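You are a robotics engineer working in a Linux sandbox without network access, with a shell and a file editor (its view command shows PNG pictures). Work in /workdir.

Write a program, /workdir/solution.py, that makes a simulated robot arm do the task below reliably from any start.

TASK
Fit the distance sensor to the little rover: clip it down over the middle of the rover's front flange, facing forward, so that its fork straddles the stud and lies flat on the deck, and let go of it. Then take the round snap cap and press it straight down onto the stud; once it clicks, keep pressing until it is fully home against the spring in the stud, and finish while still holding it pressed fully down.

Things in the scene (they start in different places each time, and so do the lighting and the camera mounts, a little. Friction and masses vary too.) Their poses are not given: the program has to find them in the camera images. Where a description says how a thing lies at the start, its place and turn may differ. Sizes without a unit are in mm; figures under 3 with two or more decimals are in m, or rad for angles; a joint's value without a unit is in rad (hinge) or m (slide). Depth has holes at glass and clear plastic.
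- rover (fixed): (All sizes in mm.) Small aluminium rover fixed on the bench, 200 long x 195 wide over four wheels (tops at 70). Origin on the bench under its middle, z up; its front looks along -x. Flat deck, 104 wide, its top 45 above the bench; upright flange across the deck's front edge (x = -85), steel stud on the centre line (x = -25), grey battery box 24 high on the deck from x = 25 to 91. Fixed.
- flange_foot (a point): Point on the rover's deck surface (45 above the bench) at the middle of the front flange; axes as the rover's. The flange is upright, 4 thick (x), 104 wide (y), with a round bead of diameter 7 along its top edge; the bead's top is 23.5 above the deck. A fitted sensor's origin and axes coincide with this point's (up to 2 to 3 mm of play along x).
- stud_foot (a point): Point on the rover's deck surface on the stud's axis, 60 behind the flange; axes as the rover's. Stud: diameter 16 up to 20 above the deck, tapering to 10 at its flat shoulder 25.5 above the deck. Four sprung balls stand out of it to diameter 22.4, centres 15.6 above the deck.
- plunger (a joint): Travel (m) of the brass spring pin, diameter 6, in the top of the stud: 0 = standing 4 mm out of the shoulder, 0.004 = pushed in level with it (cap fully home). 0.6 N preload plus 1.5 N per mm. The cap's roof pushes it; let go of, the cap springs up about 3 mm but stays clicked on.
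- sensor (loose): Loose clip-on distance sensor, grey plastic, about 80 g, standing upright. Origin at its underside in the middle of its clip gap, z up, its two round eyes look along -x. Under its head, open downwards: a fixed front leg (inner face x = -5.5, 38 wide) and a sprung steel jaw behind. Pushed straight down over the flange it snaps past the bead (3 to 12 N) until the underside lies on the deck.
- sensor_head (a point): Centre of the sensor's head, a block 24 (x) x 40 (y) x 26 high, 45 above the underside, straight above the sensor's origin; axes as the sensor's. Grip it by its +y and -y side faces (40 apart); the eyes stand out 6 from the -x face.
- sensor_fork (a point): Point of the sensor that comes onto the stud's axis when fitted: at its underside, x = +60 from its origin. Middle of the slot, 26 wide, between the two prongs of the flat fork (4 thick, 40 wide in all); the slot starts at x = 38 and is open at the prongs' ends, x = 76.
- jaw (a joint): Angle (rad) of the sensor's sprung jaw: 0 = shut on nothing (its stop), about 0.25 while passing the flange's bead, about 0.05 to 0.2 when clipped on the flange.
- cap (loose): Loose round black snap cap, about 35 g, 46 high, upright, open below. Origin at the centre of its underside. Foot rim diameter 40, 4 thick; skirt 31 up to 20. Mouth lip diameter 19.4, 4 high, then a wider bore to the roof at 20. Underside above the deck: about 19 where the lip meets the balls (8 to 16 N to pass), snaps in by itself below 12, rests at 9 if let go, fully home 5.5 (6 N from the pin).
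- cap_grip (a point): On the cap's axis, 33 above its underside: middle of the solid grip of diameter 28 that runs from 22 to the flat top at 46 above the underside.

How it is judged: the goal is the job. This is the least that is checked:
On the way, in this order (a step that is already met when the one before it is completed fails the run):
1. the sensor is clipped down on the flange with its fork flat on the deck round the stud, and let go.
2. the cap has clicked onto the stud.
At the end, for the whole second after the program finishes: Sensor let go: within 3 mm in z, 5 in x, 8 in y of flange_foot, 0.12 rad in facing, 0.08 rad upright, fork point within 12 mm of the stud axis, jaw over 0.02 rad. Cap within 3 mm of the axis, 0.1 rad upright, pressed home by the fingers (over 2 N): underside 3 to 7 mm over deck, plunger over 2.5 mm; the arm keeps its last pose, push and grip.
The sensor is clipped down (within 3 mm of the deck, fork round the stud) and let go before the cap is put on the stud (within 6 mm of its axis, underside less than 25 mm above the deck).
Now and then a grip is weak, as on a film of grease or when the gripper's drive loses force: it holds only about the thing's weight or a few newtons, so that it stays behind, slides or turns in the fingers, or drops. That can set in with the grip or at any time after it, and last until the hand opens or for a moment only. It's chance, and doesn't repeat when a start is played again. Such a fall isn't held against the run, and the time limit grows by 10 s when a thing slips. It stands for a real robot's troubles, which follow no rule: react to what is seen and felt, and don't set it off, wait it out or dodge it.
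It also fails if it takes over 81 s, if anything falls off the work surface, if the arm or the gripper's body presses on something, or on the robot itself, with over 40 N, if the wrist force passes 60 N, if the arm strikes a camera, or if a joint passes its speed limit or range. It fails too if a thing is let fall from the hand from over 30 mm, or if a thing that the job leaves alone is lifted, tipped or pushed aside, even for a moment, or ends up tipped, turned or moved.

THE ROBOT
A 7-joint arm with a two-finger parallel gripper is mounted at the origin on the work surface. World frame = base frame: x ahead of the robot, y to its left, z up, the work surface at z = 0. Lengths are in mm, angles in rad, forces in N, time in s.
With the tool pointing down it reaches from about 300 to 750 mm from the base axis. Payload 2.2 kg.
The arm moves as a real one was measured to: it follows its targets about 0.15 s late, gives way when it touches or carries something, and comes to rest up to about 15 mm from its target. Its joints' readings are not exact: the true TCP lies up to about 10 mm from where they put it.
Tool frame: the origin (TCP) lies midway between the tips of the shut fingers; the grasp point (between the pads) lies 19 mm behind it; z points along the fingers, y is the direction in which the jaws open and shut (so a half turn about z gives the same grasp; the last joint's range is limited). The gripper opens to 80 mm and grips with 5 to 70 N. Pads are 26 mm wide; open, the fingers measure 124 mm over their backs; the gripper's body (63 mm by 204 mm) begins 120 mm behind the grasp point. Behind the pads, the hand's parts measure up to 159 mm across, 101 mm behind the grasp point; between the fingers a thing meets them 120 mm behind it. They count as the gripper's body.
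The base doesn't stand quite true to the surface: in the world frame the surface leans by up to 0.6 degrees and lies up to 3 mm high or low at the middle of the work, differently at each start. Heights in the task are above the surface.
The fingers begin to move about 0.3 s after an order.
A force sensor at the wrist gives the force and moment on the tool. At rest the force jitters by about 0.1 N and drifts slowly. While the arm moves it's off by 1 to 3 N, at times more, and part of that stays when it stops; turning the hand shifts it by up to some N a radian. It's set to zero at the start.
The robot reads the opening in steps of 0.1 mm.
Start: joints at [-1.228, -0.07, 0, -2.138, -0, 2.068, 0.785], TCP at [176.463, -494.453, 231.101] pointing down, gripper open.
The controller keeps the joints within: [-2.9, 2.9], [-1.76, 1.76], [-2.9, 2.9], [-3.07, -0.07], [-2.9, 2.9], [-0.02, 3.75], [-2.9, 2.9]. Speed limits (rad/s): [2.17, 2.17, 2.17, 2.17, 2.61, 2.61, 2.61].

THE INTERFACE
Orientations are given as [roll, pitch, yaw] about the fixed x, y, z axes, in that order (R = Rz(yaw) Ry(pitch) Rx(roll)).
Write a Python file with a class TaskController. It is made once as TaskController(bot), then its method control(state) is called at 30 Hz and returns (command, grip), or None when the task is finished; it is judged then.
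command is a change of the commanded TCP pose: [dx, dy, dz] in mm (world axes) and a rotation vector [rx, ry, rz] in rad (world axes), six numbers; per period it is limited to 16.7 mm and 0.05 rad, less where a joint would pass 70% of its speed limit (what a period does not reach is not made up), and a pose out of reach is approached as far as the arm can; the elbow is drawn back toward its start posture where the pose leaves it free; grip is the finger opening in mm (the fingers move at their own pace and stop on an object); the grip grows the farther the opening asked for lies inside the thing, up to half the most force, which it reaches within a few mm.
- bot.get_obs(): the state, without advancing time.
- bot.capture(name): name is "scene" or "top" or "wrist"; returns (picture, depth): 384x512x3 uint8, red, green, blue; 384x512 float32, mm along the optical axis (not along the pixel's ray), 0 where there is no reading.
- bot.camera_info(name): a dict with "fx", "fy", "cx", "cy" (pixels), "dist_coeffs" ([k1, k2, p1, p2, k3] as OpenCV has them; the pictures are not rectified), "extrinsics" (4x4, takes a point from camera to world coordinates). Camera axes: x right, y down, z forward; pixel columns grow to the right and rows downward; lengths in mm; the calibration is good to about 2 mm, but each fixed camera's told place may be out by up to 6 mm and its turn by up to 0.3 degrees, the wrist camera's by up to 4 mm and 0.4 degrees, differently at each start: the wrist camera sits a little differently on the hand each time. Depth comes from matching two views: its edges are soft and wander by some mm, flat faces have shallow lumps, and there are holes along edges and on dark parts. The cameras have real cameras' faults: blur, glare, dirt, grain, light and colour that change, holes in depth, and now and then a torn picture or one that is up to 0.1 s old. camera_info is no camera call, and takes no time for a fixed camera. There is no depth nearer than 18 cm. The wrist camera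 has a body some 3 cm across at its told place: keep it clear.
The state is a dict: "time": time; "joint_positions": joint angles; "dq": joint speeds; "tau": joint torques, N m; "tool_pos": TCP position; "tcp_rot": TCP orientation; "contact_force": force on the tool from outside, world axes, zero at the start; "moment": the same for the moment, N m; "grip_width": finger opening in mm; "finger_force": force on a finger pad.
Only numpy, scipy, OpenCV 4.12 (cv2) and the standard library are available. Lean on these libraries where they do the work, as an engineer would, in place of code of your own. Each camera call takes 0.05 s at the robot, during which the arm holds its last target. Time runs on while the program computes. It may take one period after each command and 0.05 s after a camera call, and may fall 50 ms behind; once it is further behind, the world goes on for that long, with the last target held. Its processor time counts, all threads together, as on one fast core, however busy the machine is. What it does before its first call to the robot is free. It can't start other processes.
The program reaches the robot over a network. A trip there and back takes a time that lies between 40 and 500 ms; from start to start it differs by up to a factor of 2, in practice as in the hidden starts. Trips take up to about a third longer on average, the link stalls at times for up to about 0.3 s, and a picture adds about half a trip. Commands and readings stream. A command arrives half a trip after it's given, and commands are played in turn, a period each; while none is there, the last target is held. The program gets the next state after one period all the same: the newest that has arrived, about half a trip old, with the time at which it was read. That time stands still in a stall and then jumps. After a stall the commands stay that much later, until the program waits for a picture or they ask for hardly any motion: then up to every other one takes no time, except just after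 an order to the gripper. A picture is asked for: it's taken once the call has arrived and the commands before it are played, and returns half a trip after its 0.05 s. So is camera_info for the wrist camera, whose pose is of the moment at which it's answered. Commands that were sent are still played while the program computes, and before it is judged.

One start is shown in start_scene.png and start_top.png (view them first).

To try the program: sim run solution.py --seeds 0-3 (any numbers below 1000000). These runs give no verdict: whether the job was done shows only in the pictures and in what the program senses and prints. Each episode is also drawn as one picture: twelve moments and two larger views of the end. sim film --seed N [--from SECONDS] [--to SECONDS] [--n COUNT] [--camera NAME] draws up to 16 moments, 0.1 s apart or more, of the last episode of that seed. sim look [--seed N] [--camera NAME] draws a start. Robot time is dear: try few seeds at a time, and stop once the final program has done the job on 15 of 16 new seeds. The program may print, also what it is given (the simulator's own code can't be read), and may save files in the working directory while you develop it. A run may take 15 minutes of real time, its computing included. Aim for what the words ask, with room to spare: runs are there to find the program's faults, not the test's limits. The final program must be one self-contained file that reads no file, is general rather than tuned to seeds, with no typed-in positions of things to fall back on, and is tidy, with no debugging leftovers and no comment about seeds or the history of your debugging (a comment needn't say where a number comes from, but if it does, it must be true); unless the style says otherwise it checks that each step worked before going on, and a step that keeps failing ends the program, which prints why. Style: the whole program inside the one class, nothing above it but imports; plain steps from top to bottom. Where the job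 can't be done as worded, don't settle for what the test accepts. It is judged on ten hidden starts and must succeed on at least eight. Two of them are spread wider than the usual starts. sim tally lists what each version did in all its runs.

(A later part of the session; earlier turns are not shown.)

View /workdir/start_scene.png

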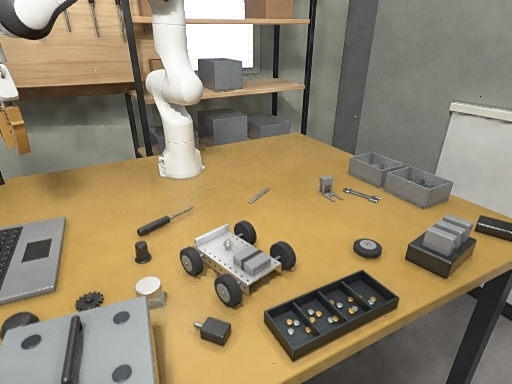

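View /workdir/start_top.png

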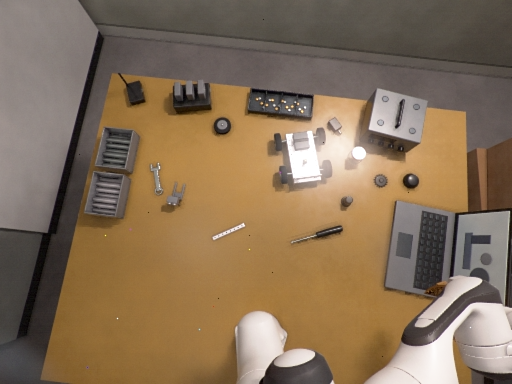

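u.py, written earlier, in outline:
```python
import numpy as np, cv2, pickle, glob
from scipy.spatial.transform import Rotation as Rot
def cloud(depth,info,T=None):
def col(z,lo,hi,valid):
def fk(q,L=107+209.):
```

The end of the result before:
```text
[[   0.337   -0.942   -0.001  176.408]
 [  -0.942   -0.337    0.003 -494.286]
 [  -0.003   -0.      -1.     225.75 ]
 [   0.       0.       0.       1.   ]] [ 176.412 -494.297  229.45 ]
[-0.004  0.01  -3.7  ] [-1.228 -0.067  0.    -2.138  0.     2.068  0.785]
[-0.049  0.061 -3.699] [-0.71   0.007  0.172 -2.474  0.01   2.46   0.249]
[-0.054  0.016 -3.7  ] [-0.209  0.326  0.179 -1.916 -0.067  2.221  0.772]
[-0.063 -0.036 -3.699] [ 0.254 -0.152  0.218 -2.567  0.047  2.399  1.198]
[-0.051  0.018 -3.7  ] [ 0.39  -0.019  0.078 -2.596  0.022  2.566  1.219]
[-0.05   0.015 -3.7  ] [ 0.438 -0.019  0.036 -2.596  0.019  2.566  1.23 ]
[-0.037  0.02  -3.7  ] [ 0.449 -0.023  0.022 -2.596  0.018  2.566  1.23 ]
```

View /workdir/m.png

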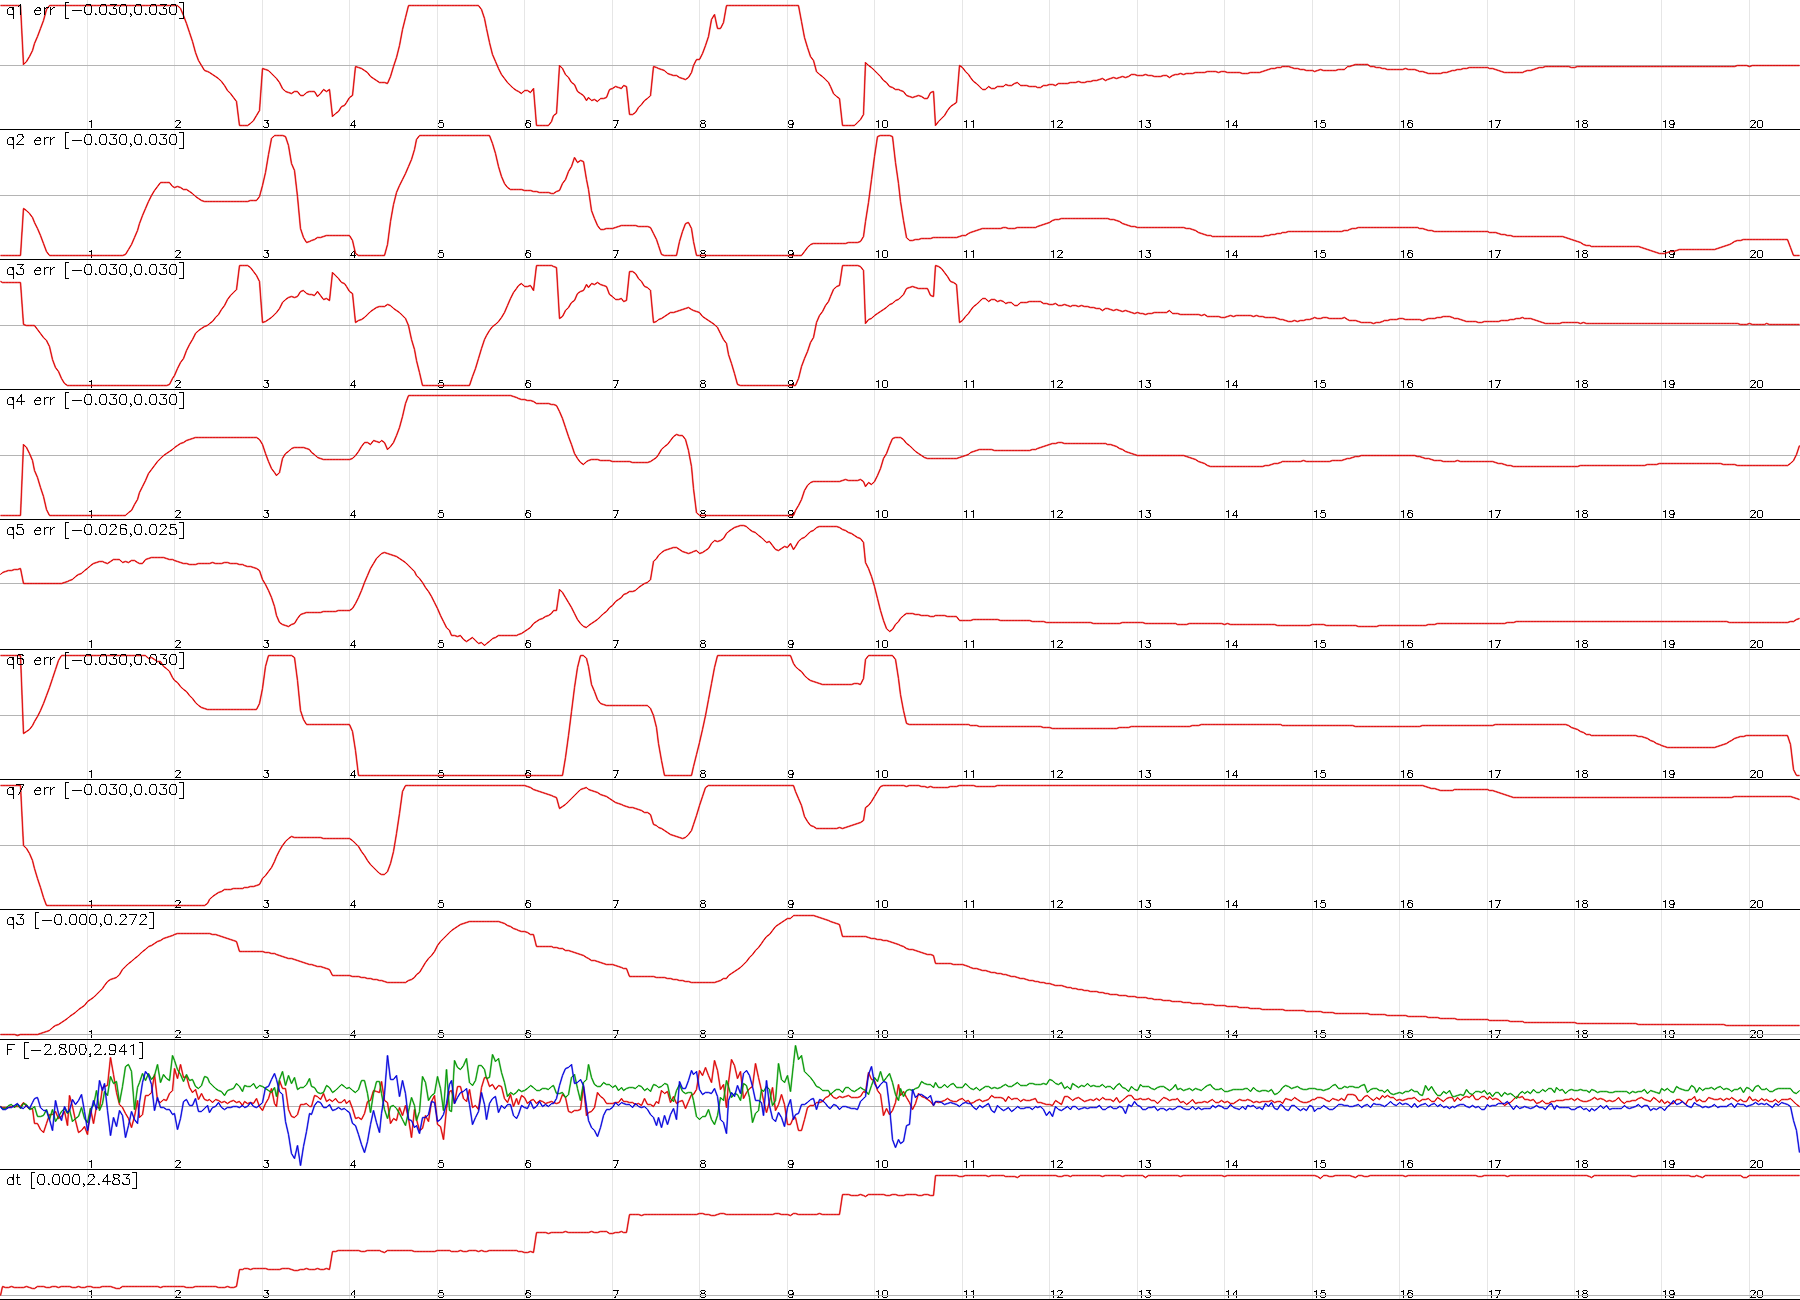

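```bash
cd /workdir; cat > t2.py <<'E'
from u import *
def plane(q,z0):
    q=q[np.abs(q[:,2]-z0)<14]
    A=np.c_[q[:,:2],np.ones(len(q))]; keep=np.abs(q[:,2]-np.median(q[:,2]))<6
    for tol in (4,2,1.5,1.5):
        c=np.linalg.lstsq(A[keep],q[keep,2],rcond=None)[0]; keep=np.abs(A@c-q[:,2])<tol
    return c,np.std((A@c-q[:,2])[keep])
def scat(p,ax,ctr,s=5,W=500,H=450,cv=None):
    im=np.full((H,W,3),255,np.uint8)
    for k in range(-100,100,10):
        cv2.line(im,(W//2+k*s,0),(W//2+k*s,H),(225,225,225));cv2.line(im,(0,H//2+k*s),(W,H//2+k*s),(225,225,225))
    u=((p[:,ax[0]]-ctr[0])*s+W//2).astype(int);v=(H//2-(p[:,ax[1]]-ctr[1])*s).astype(int)
    c=col(cv[:,None],cv.min(),cv.max(),np.ones((len(cv),1),bool))[:,0]
    for a,b,cc in zip(u,v,c): cv2.circle(im,(a,b),1,tuple(map(int,cc)),-1)
    return im
if __name__=='__main__':
  rows=[]
  for f in sorted(glob.glob('d/e1*.pkl')):
    log,shots,found=pickle.load(open(f,'rb'))
    for tag,(im,d),info,st in shots:
        P=cloud(d,info)[d>0]; xy=found[['sen','cap','rov'].index(tag[:3])]
        q=P[np.linalg.norm(P[:,:2]-xy,axis=1)<100]
        c,sd=plane(q,45 if tag[:3]=='rov' else 0); q[:,2]-=q[:,:2]@c[:2]+c[2]
        H={'sen':58,'cap':46,'rov':27}[tag[:3]]
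        t=q[(abs(q[:,2]-H)<3)&(np.linalg.norm(q[:,:2]-xy,axis=1)<(45 if tag[:3]=='rov' else 30))]
        if tag[:3]=='rov': t=t[t[:,2]>26.5]
        m=t.mean(0);print(tag,c[:2].round(4),round(c[2]+xy@c[:2],2),round(sd,2),m,len(t))
        if f.endswith('408.pkl') and tag in('sen75','rov105','cap60'):
            q=q[np.linalg.norm(q[:,:2]-m[:2],axis=1)<(75 if tag!='cap60' else 26)];q=q[q[:,2]<62]
            sh=20 if tag=='sen75' else -20 if tag=='rov105' else 0
            a=q[abs(q[:,1]-m[1])<(20 if tag=='sen75' else 4)];b=q[abs(q[:,0]-m[0])<4]
            rows.append(np.hstack([scat(q,(0,1),(m[0]+sh,m[1]),cv=q[:,2],W=700),scat(a,(0,2),(m[0]+sh,20),cv=a[:,1],W=700),scat(b,(1,2),(m[1],20),cv=b[:,0])]))
    X=np.array([[0,-.9706,-.241,70.06],[1,0,0,-6.96],[0,-.241,.9706,-185.6],[0,0,0,1]])
    P=cloud(shots[0][1][1],shots[0][2],X)[shots[0][1][1]>0];P=P[P[:,2]<12]
    rows.append(np.hstack([scat(P,(1,0),(0,0),cv=P[:,2],W=700,H=250),scat(P,(1,2),(0,0),cv=P[:,0],W=700,H=250),scat(P,(0,2),(0,0),cv=P[:,1],H=250)]))
  cv2.imwrite('m.png',np.vstack(rows))
E
python3 t2.py
```

View /workdir/m.png

```text
sen130 [ 0.002 -0.019] 3.91 0.65 [ 413.043 -257.564   58.064] 1016
sen75 [ 0.002 -0.019] 3.88 0.63 [ 413.274 -256.714   58.077] 1677
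rov150 [ 0.009 -0.017] 48.02 0.64 [647.843 -50.705  28.263] 51
rov105 [ 0.01  -0.016] 48.14 0.63 [646.097 -49.789  28.367] 86
cap120 [0.011 0.001] 3.62 0.64 [400.34  190.935  46.044] 809
cap60 [0.011 0.001] 3.74 0.61 [399.446 191.589  46.041] 1425
sen130 [ 0.01  -0.022] 0.82 0.64 [ 475.115 -354.486   57.649] 1150
sen75 [ 0.01  -0.021] 0.52 0.62 [ 474.949 -352.936   57.679] 1867
rov150 [ 0.02  -0.013] 48.23 0.66 [534.89  -91.857  28.212] 47
rov105 [ 0.019 -0.013] 48.08 0.64 [534.461 -90.555  28.549] 60
cap120 [0.026 0.007] 5.09 0.64 [398.564 358.548  45.81 ] 789
cap60 [0.025 0.007] 4.72 0.61 [396.584 359.072  45.792] 1357
```

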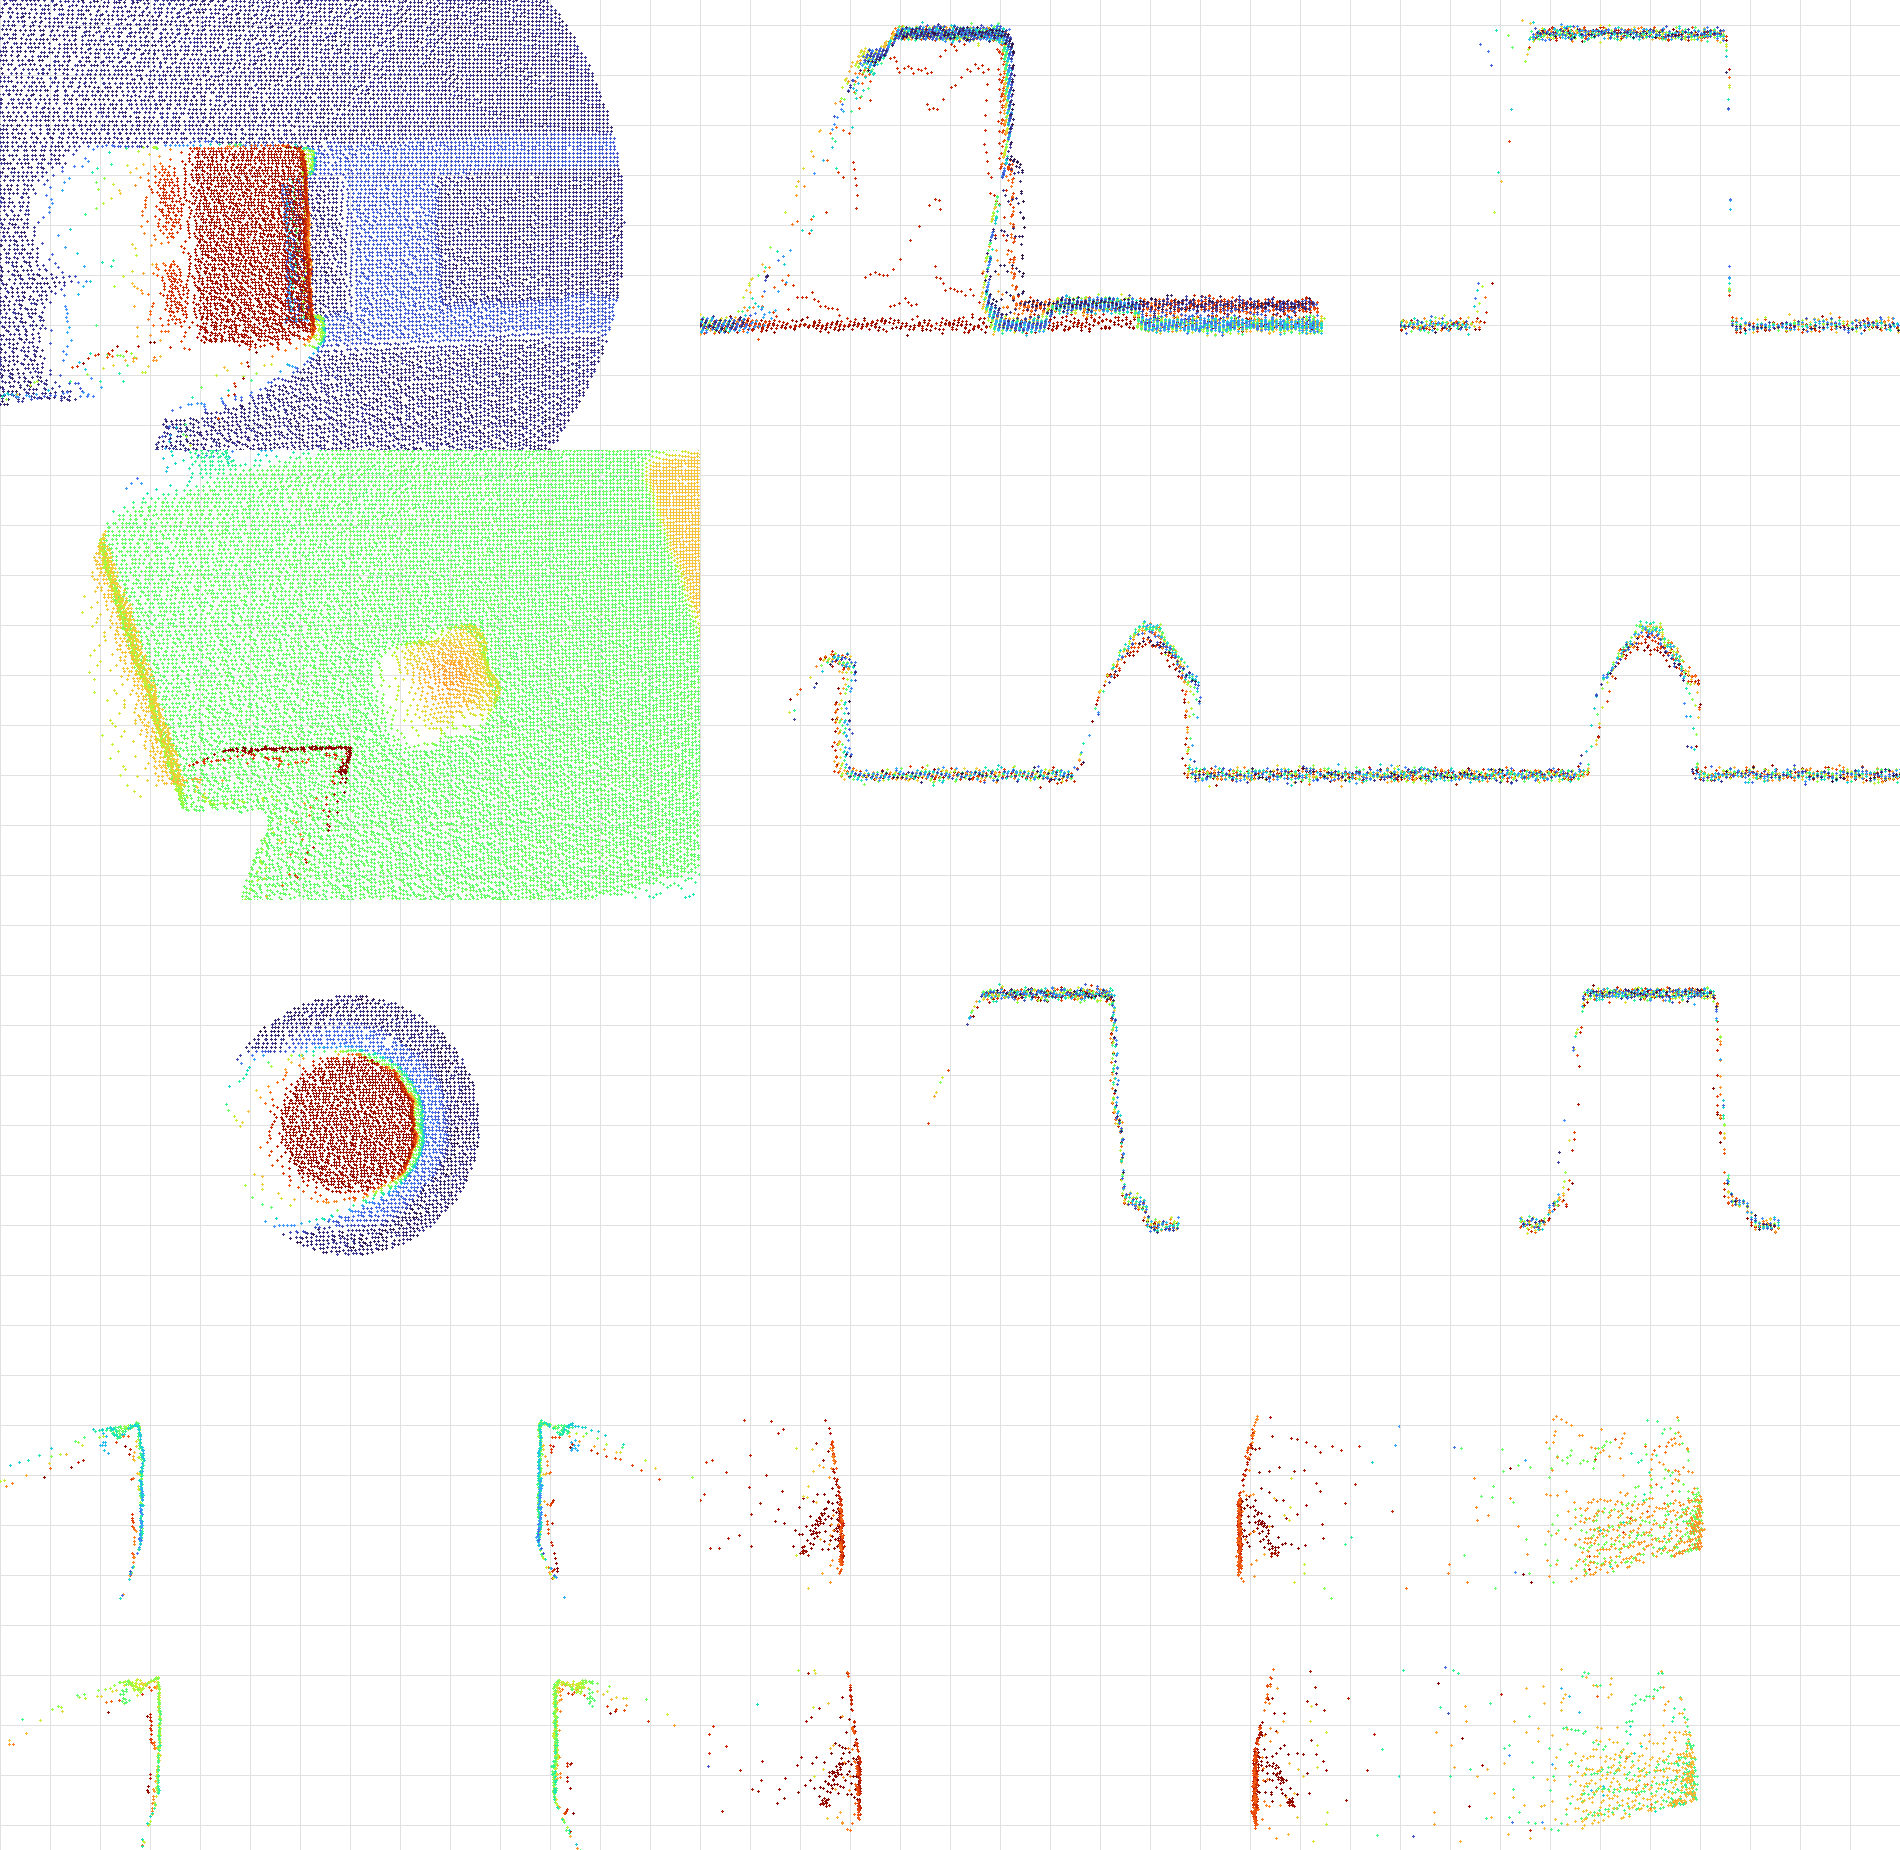

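```bash
cd /workdir; cat > solution.py <<'E'
import cv2
import numpy as np
from scipy import ndimage
from scipy.optimize import least_squares
from scipy.spatial.transform import Rotation
from scipy.special import expit


class TaskController:
    DT = 1 / 30
    DOWN = np.diag([1.0, -1.0, -1.0, 1.0])
    DECK = 45.0
    STUD_X = 60.0
    PARTS = {
        "sensor": dict(top=58, width=40, tips=33, opening=64, blob=(56, 25, 39), carry=95),
        "cap": dict(top=46, width=28, tips=24, opening=54, blob=(44, 22, 24), carry=118),
    }
    # (lowest height, highest height, [(centre x, centre y, half x, half y, rounding)])
    FORK = (2, 6.5, [(44, 16.5, 32, 3.5, 0), (44, -16.5, 32, 3.5, 0), (29, 0, 9, 20, 0)])
    HEAD = (56, 61, [(0, 0, 12, 20, 0)])
    RIM = (2, 9, [(0, 0, 0, 0, 20)])
    CAP_TOP = (44, 49, [(0, 0, 0, 0, 14)])
    ROVER = [(-2.5, 2.5, [(90, 0, 92, 52, 0)]),
             (19.5, 26, [(0, 0, 3.5, 52, 0), (143, 0, 33, 29, 0)]),
             (22.5, 32, [(60, 0, 0, 0, 6.6)])]

    def __init__(self, bot):
        self.bot = bot
        self.state = None
        self.grip = 80.0
        self.rays = {}
        self.trips = []
        self.lean = np.eye(3)
        self.steps = self.job()

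    def control(self, state):
        self.state = state
        try:
            command = next(self.steps, None)
        except RuntimeError as reason:
            print("Stopped:", reason)
            return None
        return None if command is None else (command, self.grip)

    def job(self):
        self.goal = self.read_pose()
        self.calibrate_wrist_camera()
        self.survey()
        yield from self.pick("sensor")
        yield from self.carry("sensor")
        yield from self.align("sensor")
        yield from self.press("sensor", 18)
        self.grip = 60
        yield from self.wait(0.8)
        yield from self.move(self.shifted(self.goal, z=70))
        yield from self.wait(0.4)
        self.look()
        yield from self.pick("cap")
        yield from self.carry("cap")
        yield from self.align("cap")
        yield from self.press("cap", 22)
        self.look()

    def pick(self, name):
        part = self.PARTS[name]
        self.grip = part["opening"]
        yaw = self.yaw_of(self.rover)
        x, y = self.places[name]
        yield from self.move(self.pose(x, y, 125, yaw) @ self.DOWN)
        yield from self.wait(self.lag() + 0.1)
        thing = self.find(name, self.places[name], yaw)
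        self.home = thing
        grasp = self.shifted(thing, z=part["tips"]) @ self.DOWN
        yield from self.move(self.shifted(grasp, z=part["top"] - part["tips"] + 8))
        yield from self.settle(2.0, 0.02)
        yield from self.lower(grasp[2, 3], 60)
        yield from self.settle(1.0, 0.01)
        self.grip = part["width"] - 10
        yield from self.wait(1.0)
        self.held = np.linalg.inv(self.hand()) @ thing
        self.held[1, 3] = 0
        yield from self.move(self.shifted(self.goal, z=15))
        yield from self.wait(self.lag())
        self.held, quality = self.measure_held(name, self.look())

    def carry(self, name):
        part = self.PARTS[name]
        height = self.home[2, 3] + part["carry"]
        yield from self.move(self.shifted(self.home, z=part["carry"]) @ np.linalg.inv(self.held))
        over = self.seat(name)
        over[2, 3] = height
        yield from self.move(over @ np.linalg.inv(self.held), speed=250)
        yield from self.wait(self.lag())

    def seat(self, name):
        return self.rover @ self.pose(-0.5 if name == "sensor" else self.STUD_X, 0, 0, 0)

    def align(self, name):
        for _ in range(4):
            view = self.look()
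            self.find_rover(view)
            self.held, quality = self.measure_held(name, view)
            target = self.shifted(self.seat(name), z=37) @ np.linalg.inv(self.held)
            shift, turn = self.difference(target, self.hand())
            print("align", shift.round(2), turn.round(3))
            if np.linalg.norm(shift[:2]) < 1.2 and abs(shift[2]) < 4 and np.linalg.norm(turn) < 0.02:
                self.goal[:2, 3] = target[:2, 3]
                return
            yield from self.move(target)
            yield from self.settle(0.6, 0.008)

    def press(self, name, force):
        rest = self.state["contact_force"].copy()
        for i in range(300):
            felt = self.state["contact_force"] - rest
            shift, turn = self.difference(self.goal, self.hand())
            gain = 0.6 / self.lag() * self.DT
            down = np.clip(1.5 * (force - felt[2]), -10, 14) * self.DT
            side = shift[:2] * gain if felt[2] < 3 else felt[:2] * 0.5 * self.DT
            yield np.r_[side, -down, turn * gain]
            self.depth = (np.linalg.inv(self.seat(name)) @ self.hand() @ self.held)[:3, 3]
            if i % 4 == 0:
                print(round(self.state["time"], 2), self.depth.round(1), felt.round(1), turn.round(3), self.state["grip_width"].__round__(1), self.state["finger_force"].__round__(1))
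            if felt[2] > force - 1.5:
                break
        self.goal[:3, 3] = self.hand()[:3, 3]

    # ---------------------------------------------------------------- moving

    def lag(self):
        return np.median(self.trips) + 0.2

    def wait(self, seconds):
        for _ in range(round(seconds / self.DT)):
            yield np.zeros(6)

    def move(self, target, speed=400):
        shift, turn = self.difference(target, self.goal)
        distance = np.linalg.norm(shift)
        seconds = max(1.5 * distance / speed, np.sqrt(6 * distance / 1200), 1.5 * np.linalg.norm(turn) / 1.1, 0.2)
        u = np.linspace(0, 1, int(seconds / self.DT) + 2)
        for share in np.diff(u * u * (3 - 2 * u)):
            step = np.r_[shift, turn] * share
            self.goal[:3, 3] += step[:3]
            self.goal[:3, :3] = Rotation.from_rotvec(step[3:]).as_matrix() @ self.goal[:3, :3]
            yield step

    def correction(self):
        return np.r_[self.difference(self.goal, self.hand())] * 0.7 / self.lag() * self.DT

    def settle(self, distance, angle, seconds=2.0):
        yield from self.wait(self.lag())
        for _ in range(round(seconds / self.DT)):
            shift, turn = self.difference(self.goal, self.hand())
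            if np.linalg.norm(shift) < distance and np.linalg.norm(turn) < angle:
                break
            yield self.correction()
        print("settle", _, shift.round(1), turn.round(3))

    def lower(self, height, speed):
        while self.goal[2, 3] > height + 1e-6:
            step = self.correction()
            step[2] = max(height - self.goal[2, 3], -speed * self.DT)
            self.goal[2, 3] += step[2]
            yield step

    # ---------------------------------------------------------------- seeing

    def capture(self, camera, lens):
        before = self.bot.get_obs()["time"]
        depth = self.bot.capture(camera)[1]
        self.state = self.bot.get_obs()
        self.trips.append(max(0.04, (self.state["time"] - before - 0.05) / 1.5))
        if camera not in self.rays:
            matrix = np.array([[lens["fx"], 0, lens["cx"]], [0, lens["fy"], lens["cy"]], [0, 0, 1]])
            pixels = np.indices(depth.shape, np.float32)[::-1].reshape(2, -1).T.copy()
            rays = cv2.undistortPoints(pixels[:, None], matrix, np.asarray(lens["dist_coeffs"]))
            self.rays[camera] = np.dstack([rays.reshape(*depth.shape, 2), np.ones_like(depth)])
        return depth

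    def look(self):
        depth = self.capture("wrist", self.wrist_lens)
        return self.apply(self.mount, (self.rays["wrist"] * depth[..., None])[depth > 0])

    def calibrate_wrist_camera(self):
        self.wrist_lens = self.bot.camera_info("wrist")
        self.mount = np.linalg.inv(self.read_pose()) @ self.wrist_lens["extrinsics"]
        points = self.look()
        half = self.state["grip_width"] / 2
        offsets = []
        for side in (1, -1):
            near = points[(abs(points[:, 1] - side * half) < 6) & (points[:, 2] < 8) & (abs(points[:, 0]) < 22)]
            y = np.median(near[near[:, 0] < 8, 1])
            face = near[abs(near[:, 1] - y) < 0.5]
            offsets.append([np.percentile(face[:, 0], 97) - 12.5, y - side * half, np.percentile(face[:, 2], 90) + 1])
        print("mount", np.round(offsets, 1).tolist())
        self.mount[:3, 3] -= np.clip(np.mean(offsets, axis=0), -4, 4)

    def survey(self):
        lens = self.bot.camera_info("top")
        depth = cv2.medianBlur(self.capture("top", lens), 3)
        points = self.apply(lens["extrinsics"], self.rays["top"] * depth[..., None])
        usable = (depth > 0) & (abs(points[..., 0] - 500) < 350) & (abs(points[..., 1]) < 600)
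        plane = self.fit_plane(points[usable & (abs(points[..., 2]) < 25)][::7], (10, 7, 6, 5))
        points[..., 2] -= points[..., :2] @ plane[:2] + plane[2]

        cell, corner = 4.0, np.array([150.0, -600.0])
        relief = np.zeros((176, 301), np.float32)
        index = np.round((points[usable][:, :2] - corner) / cell).astype(int)
        np.maximum.at(relief, tuple(index.T), np.clip(points[usable][:, 2], 0, 75))
        relief = cv2.morphologyEx(relief, cv2.MORPH_CLOSE, np.ones((2, 2)))
        x, y = (np.indices((65, 65)) - 32) * cell
        model = np.zeros((65, 65), np.float32)
        model[(abs(x - 5) < 95) & (abs(y) < 52)] = self.DECK
        model[(abs(abs(x) - 65) < 32) & (abs(abs(y) - 86) < 12)] = 62
        model[((abs(x - 58) < 33) & (abs(y) < 29)) | ((abs(x + 85) < 4) & (abs(y) < 52))] = 69
        matches = []
        for degrees in range(-180, 180, 5):
            turned = cv2.warpAffine(model, cv2.getRotationMatrix2D((32, 32), degrees, 1), (65, 65))
            _, score, _, (column, row) = cv2.minMaxLoc(cv2.matchTemplate(relief, turned, cv2.TM_CCOEFF_NORMED))
            matches.append((score, row, column, degrees))
        score, row, column, degrees = max(matches)
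        middle = corner + cell * np.array([row + 32, column + 32])
        self.rover = self.pose(*middle, self.DECK, np.radians(degrees)) @ self.pose(-85, 0, 0, 0)

        labels, _ = ndimage.label(usable & (points[..., 2] > 30))
        blobs = []
        for label, window in enumerate(ndimage.find_objects(labels), 1):
            blob = points[window][labels[window] == label]
            top = np.percentile(blob[:, 2], 80)
            lid = blob[blob[:, 2] > top - 10, :2].astype(np.float32)
            if len(blob) >= 12:
                blobs.append((lid.mean(axis=0), np.array([top, *sorted(cv2.minAreaRect(lid)[1])])))
        self.places = {name: min(blobs, key=lambda b: np.linalg.norm((b[1] - part["blob"]) / [2, 4, 4]))[0]
                       for name, part in self.PARTS.items()}
        print("survey", round(score, 2), middle, degrees, self.places)

    def level(self, view, chosen):
        """Turn the hand's estimated orientation so that the chosen flat face comes out level."""
        slope = self.fit_plane(self.apply(self.hand(), view[chosen][::3]), (5, 2, 1.5, 1.5))
        self.lean = Rotation.from_rotvec([-slope[1], slope[0], 0]).as_matrix() @ self.lean
        self.goal[:3, :3] = Rotation.from_rotvec([-slope[1], slope[0], 0]).as_matrix() @ self.goal[:3, :3]
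        points = self.apply(self.hand(), view)
        return points, np.median(points[chosen, 2])

    def find(self, name, place, yaw):
        view = self.look()
        points = self.apply(self.hand(), view)
        near = np.linalg.norm(points[:, :2] - place, axis=1) < 130
        low = np.percentile(points[near, 2], 30)
        points, bench = self.level(view, near & (abs(points[:, 2] - low) < 6))
        heights = points[:, 2] - bench
        centre = place
        for radius in (45, 26, 26):
            top = (abs(heights - self.PARTS[name]["top"]) < 2) & (np.linalg.norm(points[:, :2] - centre, axis=1) < radius)
            centre = np.median(points[top, :2], axis=0)
        sections = [self.CAP_TOP]
        if name == "sensor":
            sections = [self.HEAD, self.FORK]
            flat = points[(abs(heights - 4) < 1.5) & (np.linalg.norm(points[:, :2] - centre, axis=1) < 80), :2] - centre
            yaw = max(np.radians(np.arange(-180, 180, 3)),
                      key=lambda a: np.sum(self.outline(flat @ self.pose(0, 0, 0, a)[:2, :2], self.FORK[2]) < 0))
        found, quality = self.fit_outline(view, np.linalg.inv(self.hand()) @ self.pose(*centre, bench, yaw), sections, (2, 0.8), name == "sensor")
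        found = self.hand() @ found
        print("find", name, found[:3, 3].round(1), round(self.yaw_of(found), 3), quality)
        return found

    def find_rover(self, view):
        local = self.apply(np.linalg.inv(self.rover) @ self.hand(), view)
        deck = (abs(local[:, 0] - 60) < 50) & (abs(local[:, 1]) < 50) & (abs(local[:, 2]) < 18)
        deck &= abs(local[:, 2] - np.median(local[deck, 2])) < 3
        self.rover[2, 3] = self.level(view, deck)[1]
        found, quality = self.fit_outline(view, np.linalg.inv(self.hand()) @ self.rover, self.ROVER, (6, 2.5, 0.8))
        self.rover = self.hand() @ found
        print("rover", self.rover[:3, 3].round(1), round(self.yaw_of(self.rover), 3), quality)

    def measure_held(self, name, view):
        held = self.held
        section = self.FORK if name == "sensor" else self.RIM
        for _ in range(2):
            local = self.apply(np.linalg.inv(held), view)
            local = local[(abs(local[:, 2] - 4) < 6) & (abs(local[:, 1]) < 30)]
            if name == "sensor":
                face = local[(self.outline(local[:, :2], section[2]) < -1) & (local[:, 0] > 22)]
                a, b, c = self.fit_plane(face, (3, 1.5, 1.2))
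                tilt = self.pose(0, 0, c - 4, 0)
                tilt[:3, :3] = Rotation.from_rotvec([0, -a, 0]).as_matrix()
            else:
                face = local[(abs(np.linalg.norm(local[:, :2], axis=1) - 18) < 1) & (local[:, 0] > 8)]
                tilt = self.pose(0, 0, np.median(face[:, 2]) - 4, 0)
            held, quality = self.fit_outline(view, held @ tilt, [section], (1.5, 0.8), name == "sensor")
        print("held", held[:3, 3].round(1), Rotation.from_matrix((held @ self.DOWN)[:3, :3]).as_rotvec().round(3), quality)
        return held, quality

    def fit_outline(self, view, guess, sections, blurs, may_turn=True):
        for blur in blurs:
            inverse = np.linalg.inv(guess)
            points = self.apply(inverse, view[::max(1, int(blur * 1.5))])
            eye = self.apply(inverse, self.mount[:3, 3])
            samples = []
            for low, high, shapes in sections:
                seen = points[points[:, 2] < high]
                crossing = eye[:2] + (seen[:, :2] - eye[:2]) * ((eye[2] - low) / (eye[2] - seen[:, 2:]))
                near = abs(self.outline(crossing, shapes)) < 4 * blur
                samples.append((crossing[near], seen[near, 2] > low, shapes))

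            def misfit(p):
                turn = self.pose(0, 0, 0, p[2] * may_turn / 50)[:2, :2]
                return [expit(-self.outline((xy - p[:2]) @ turn, shapes) * 2 / blur) - hit for xy, hit, shapes in samples]

            p = least_squares(lambda p: np.concatenate(misfit(p) + [0.05 * p]), np.zeros(3), method="lm", xtol=1e-2, ftol=1e-3).x
            guess = guess @ self.pose(p[0], p[1], 0, p[2] * may_turn / 50)
        return guess, [(len(m), int(s[1].sum()), round(float(np.mean(abs(m) > 0.5)), 3)) for m, s in zip(misfit(p), samples)]

    @staticmethod
    def outline(xy, shapes):
        distances = []
        for x, y, half_x, half_y, rounding in shapes:
            dx, dy = abs(xy[:, 0] - x) - half_x, abs(xy[:, 1] - y) - half_y
            distances.append(np.hypot(np.maximum(dx, 0), np.maximum(dy, 0)) + np.minimum(np.maximum(dx, dy), 0) - rounding)
        return np.min(distances, axis=0)

    @staticmethod
    def fit_plane(points, tolerances):
        terms = np.c_[points[:, :2], np.ones(len(points))]
        plane = np.array([0, 0, np.median(points[:, 2])])
        for tolerance in tolerances:
            close = abs(terms @ plane - points[:, 2]) < tolerance
            plane = np.linalg.lstsq(terms[close], points[close, 2], rcond=None)[0]
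        return plane

    # ---------------------------------------------------------------- poses

    def read_pose(self):
        pose = self.pose(*self.state["tool_pos"], 0)
        pose[:3, :3] = Rotation.from_euler("xyz", self.state["tcp_rot"]).as_matrix()
        return pose

    def hand(self):
        pose = self.read_pose()
        pose[:3, :3] = self.lean @ pose[:3, :3]
        return pose

    @staticmethod
    def pose(x, y, z, yaw):
        c, s = np.cos(yaw), np.sin(yaw)
        return np.array([[c, -s, 0, x], [s, c, 0, y], [0, 0, 1, z], [0, 0, 0, 1]], float)

    def shifted(self, pose, z):
        return self.pose(0, 0, z, 0) @ pose

    @staticmethod
    def yaw_of(pose):
        return np.arctan2(pose[1, 0], pose[0, 0])

    @staticmethod
    def apply(pose, points):
        return points @ pose[:3, :3].T + pose[:3, 3]

    @staticmethod
    def difference(target, pose):
        return target[:3, 3] - pose[:3, 3], Rotation.from_matrix(target[:3, :3] @ pose[:3, :3].T).as_rotvec()
E
cat > tail.py <<'E'


import pickle as _pk
_Base = TaskController
class _Bot:
    def __init__(s, bot, rec): s.b=bot; s.rec=rec
    def get_obs(s): return s.b.get_obs()
    def camera_info(s,n):
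        i=s.b.camera_info(n); s.rec['info'][n]=i; return i
    def capture(s,n):
        r=s.b.capture(n); s.rec['shots'].append((n,r[0],r[1],s.b.get_obs())); return r
class TaskController(_Base):
    def __init__(s,bot):
        s.rec=dict(shots=[],log=[],info={}); super().__init__(_Bot(bot,s.rec))
    def control(s,st):
        try: r=super().control(st)
        except Exception:
            s.dump(); raise
        s.rec['log'].append((st,r))
        if r is None or st['time']>80.5 and not s.rec.get('d'): s.dump()
        return r
    def dump(s):
        s.rec['d']=1; s.rec['mount']=s.mount
        k='%d'%round(s.rec['info']['top']['extrinsics'][0,3]*100); print('REC',k)
        _pk.dump(s.rec,open(f'/workdir/d/r{k}.pkl','wb'))
E
cat > off.py <<'E'
from u import *
import time,importlib,solution
from solution import TaskController as C
class B:
    def __init__(s,o): s.o=o
    def get_obs(s): return s.o['st']
    def capture(s,n): return s.o[n][0]
    def camera_info(s,n): return s.o[n][1]
for f in sorted(glob.glob('d/s*.pkl')):
    o=pickle.load(open(f,'rb')); c=C(B(o)); c.state=o['st']; c.goal=c.read_pose(); t=time.process_time(); c.calibrate_wrist_camera(); c.survey(); print(time.process_time()-t)
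    for g,ff in (('d/e1_408.pkl','s0_'),('d/e1_477.pkl','s2_')):
        if ff in f:
            for tag,a,info,st in pickle.load(open(g,'rb'))[1]:
                o['wrist']=(a,info);o['st']=st;c.state=st;t=time.process_time()
                if tag[:3]=='rov': c.find_rover(c.look())
                else: n='cap' if tag[:3]=='cap' else 'sensor'; c.find(n,c.places[n],0)
                print(time.process_time()-t)
E
OMP_NUM_THREADS=1 OPENBLAS_NUM_THREADS=1 python3 off.py
```

```text
mount [[-3.1, -1.7, -5.5], [-3.2, -1.7, -6.0]]
survey 0.86 [666. -24.] 20 {'sensor': array([ 408.339, -243.296], dtype=float32), 'cap': array([389.767, 198.193], dtype=float32)}
0.14277651399999997
find sensor [ 415.5 -263.    -0.4] 0.05 [(1132, 445, 0.093), (2041, 1035, 0.065)]
0.09421511999999999
find sensor [ 416.1 -262.3   -0.2] 0.057 [(1692, 744, 0.059), (3046, 1567, 0.063)]
0.10795687100000007
rover [591.8 -69.1  44. ] 0.302 [(3713, 2123, 0.153), (3844, 1690, 0.08), (375, 124, 0.085)]
0.07970620900000003
rover [591.6 -68.4  43.9] 0.305 [(4533, 2563, 0.088), (4545, 2063, 0.077), (553, 213, 0.052)]
0.08903539999999999
find cap [402.7 188.   -0.6] 0.0 [(758, 275, 0.082)]
0.054700792
find cap [401.5 189.8  -0.4] 0.0 [(1290, 530, 0.044)]
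0.05782135399999999
mount [[-1.4, 0.8, -5.9], [-0.9, 0.9, -7.5]]
survey 0.88 [590. -44.] 5 {'sensor': array([ 422.512, -239.968], dtype=float32), 'cap': array([436.749, 201.309], dtype=float32)}
0.11849227699999987
mount [[-4.6, 1.3, -5.3], [-3.8, 1.8, -6.2]]
survey 0.86 [566. -84.] -15 {'sensor': array([ 477.28 , -341.915], dtype=float32), 'cap': array([394.579, 357.329], dtype=float32)}
0.16634028300000003
find sensor [ 476.6 -352.7   -3.1] -0.796 [(1096, 382, 0.104), (1895, 996, 0.063)]
0.14317119599999995
find sensor [ 477.6 -351.8   -3.2] -0.792 [(1688, 620, 0.093), (2773, 1463, 0.069)]
0.11618916600000007
rover [479.8 -73.   43.1] -0.299 [(3450, 1657, 0.153), (4323, 1898, 0.068), (376, 132, 0.066)]
0.07451393299999998
rover [480.5 -71.1  43. ] -0.295 [(4379, 2242, 0.08), (4807, 2244, 0.059), (550, 182, 0.071)]
0.08619539300000012
find cap [399.6 359.5   1.3] -0.0 [(774, 246, 0.128)]
0.060175957
find cap [398.6 361.7   1.2] 0.0 [(1274, 476, 0.077)]
0.07480741800000001
mount [[-3.5, 2.0, -5.2], [-3.2, 2.0, -3.9]]
survey 0.88 [634. -64.] -20 {'sensor': array([ 398.676, -188.232], dtype=float32), 'cap': array([469.684, 412.417], dtype=float32)}
0.15531405899999995
mount [[-0.5, 0.9, -1.6], [-0.0, 0.9, -2.3]]
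survey 0.86 [598. -32.] -15 {'sensor': array([ 535.89 , -211.921], dtype=float32), 'cap': array([482.157, 286.628], dtype=float32)}
0.1526020349999997
mount [[1.8, 1.8, -3.8], [2.0, 2.0, -3.0]]
survey 0.87 [678.  68.] -10 {'sensor': array([444.583, 233.967], dtype=float32), 'cap': array([ 425.981, -327.723], dtype=float32)}
0.1449192720000001
mount [[-2.0, 1.9, -7.4], [-1.0, 2.0, -7.3]]
survey 0.85 [ 686. -108.] -5 {'sensor': array([480.468, 363.638], dtype=float32), 'cap': array([ 391.182, -276.592], dtype=float32)}
0.11958740099999998
mount [[-1.8, -0.2, -6.2], [-1.5, -0.2, -6.4]]
survey 0.88 [578.  56.] -10 {'sensor': array([ 536.636, -305.071], dtype=float32), 'cap': array([437.491, 276.457], dtype=float32)}
0.1496082959999998
```

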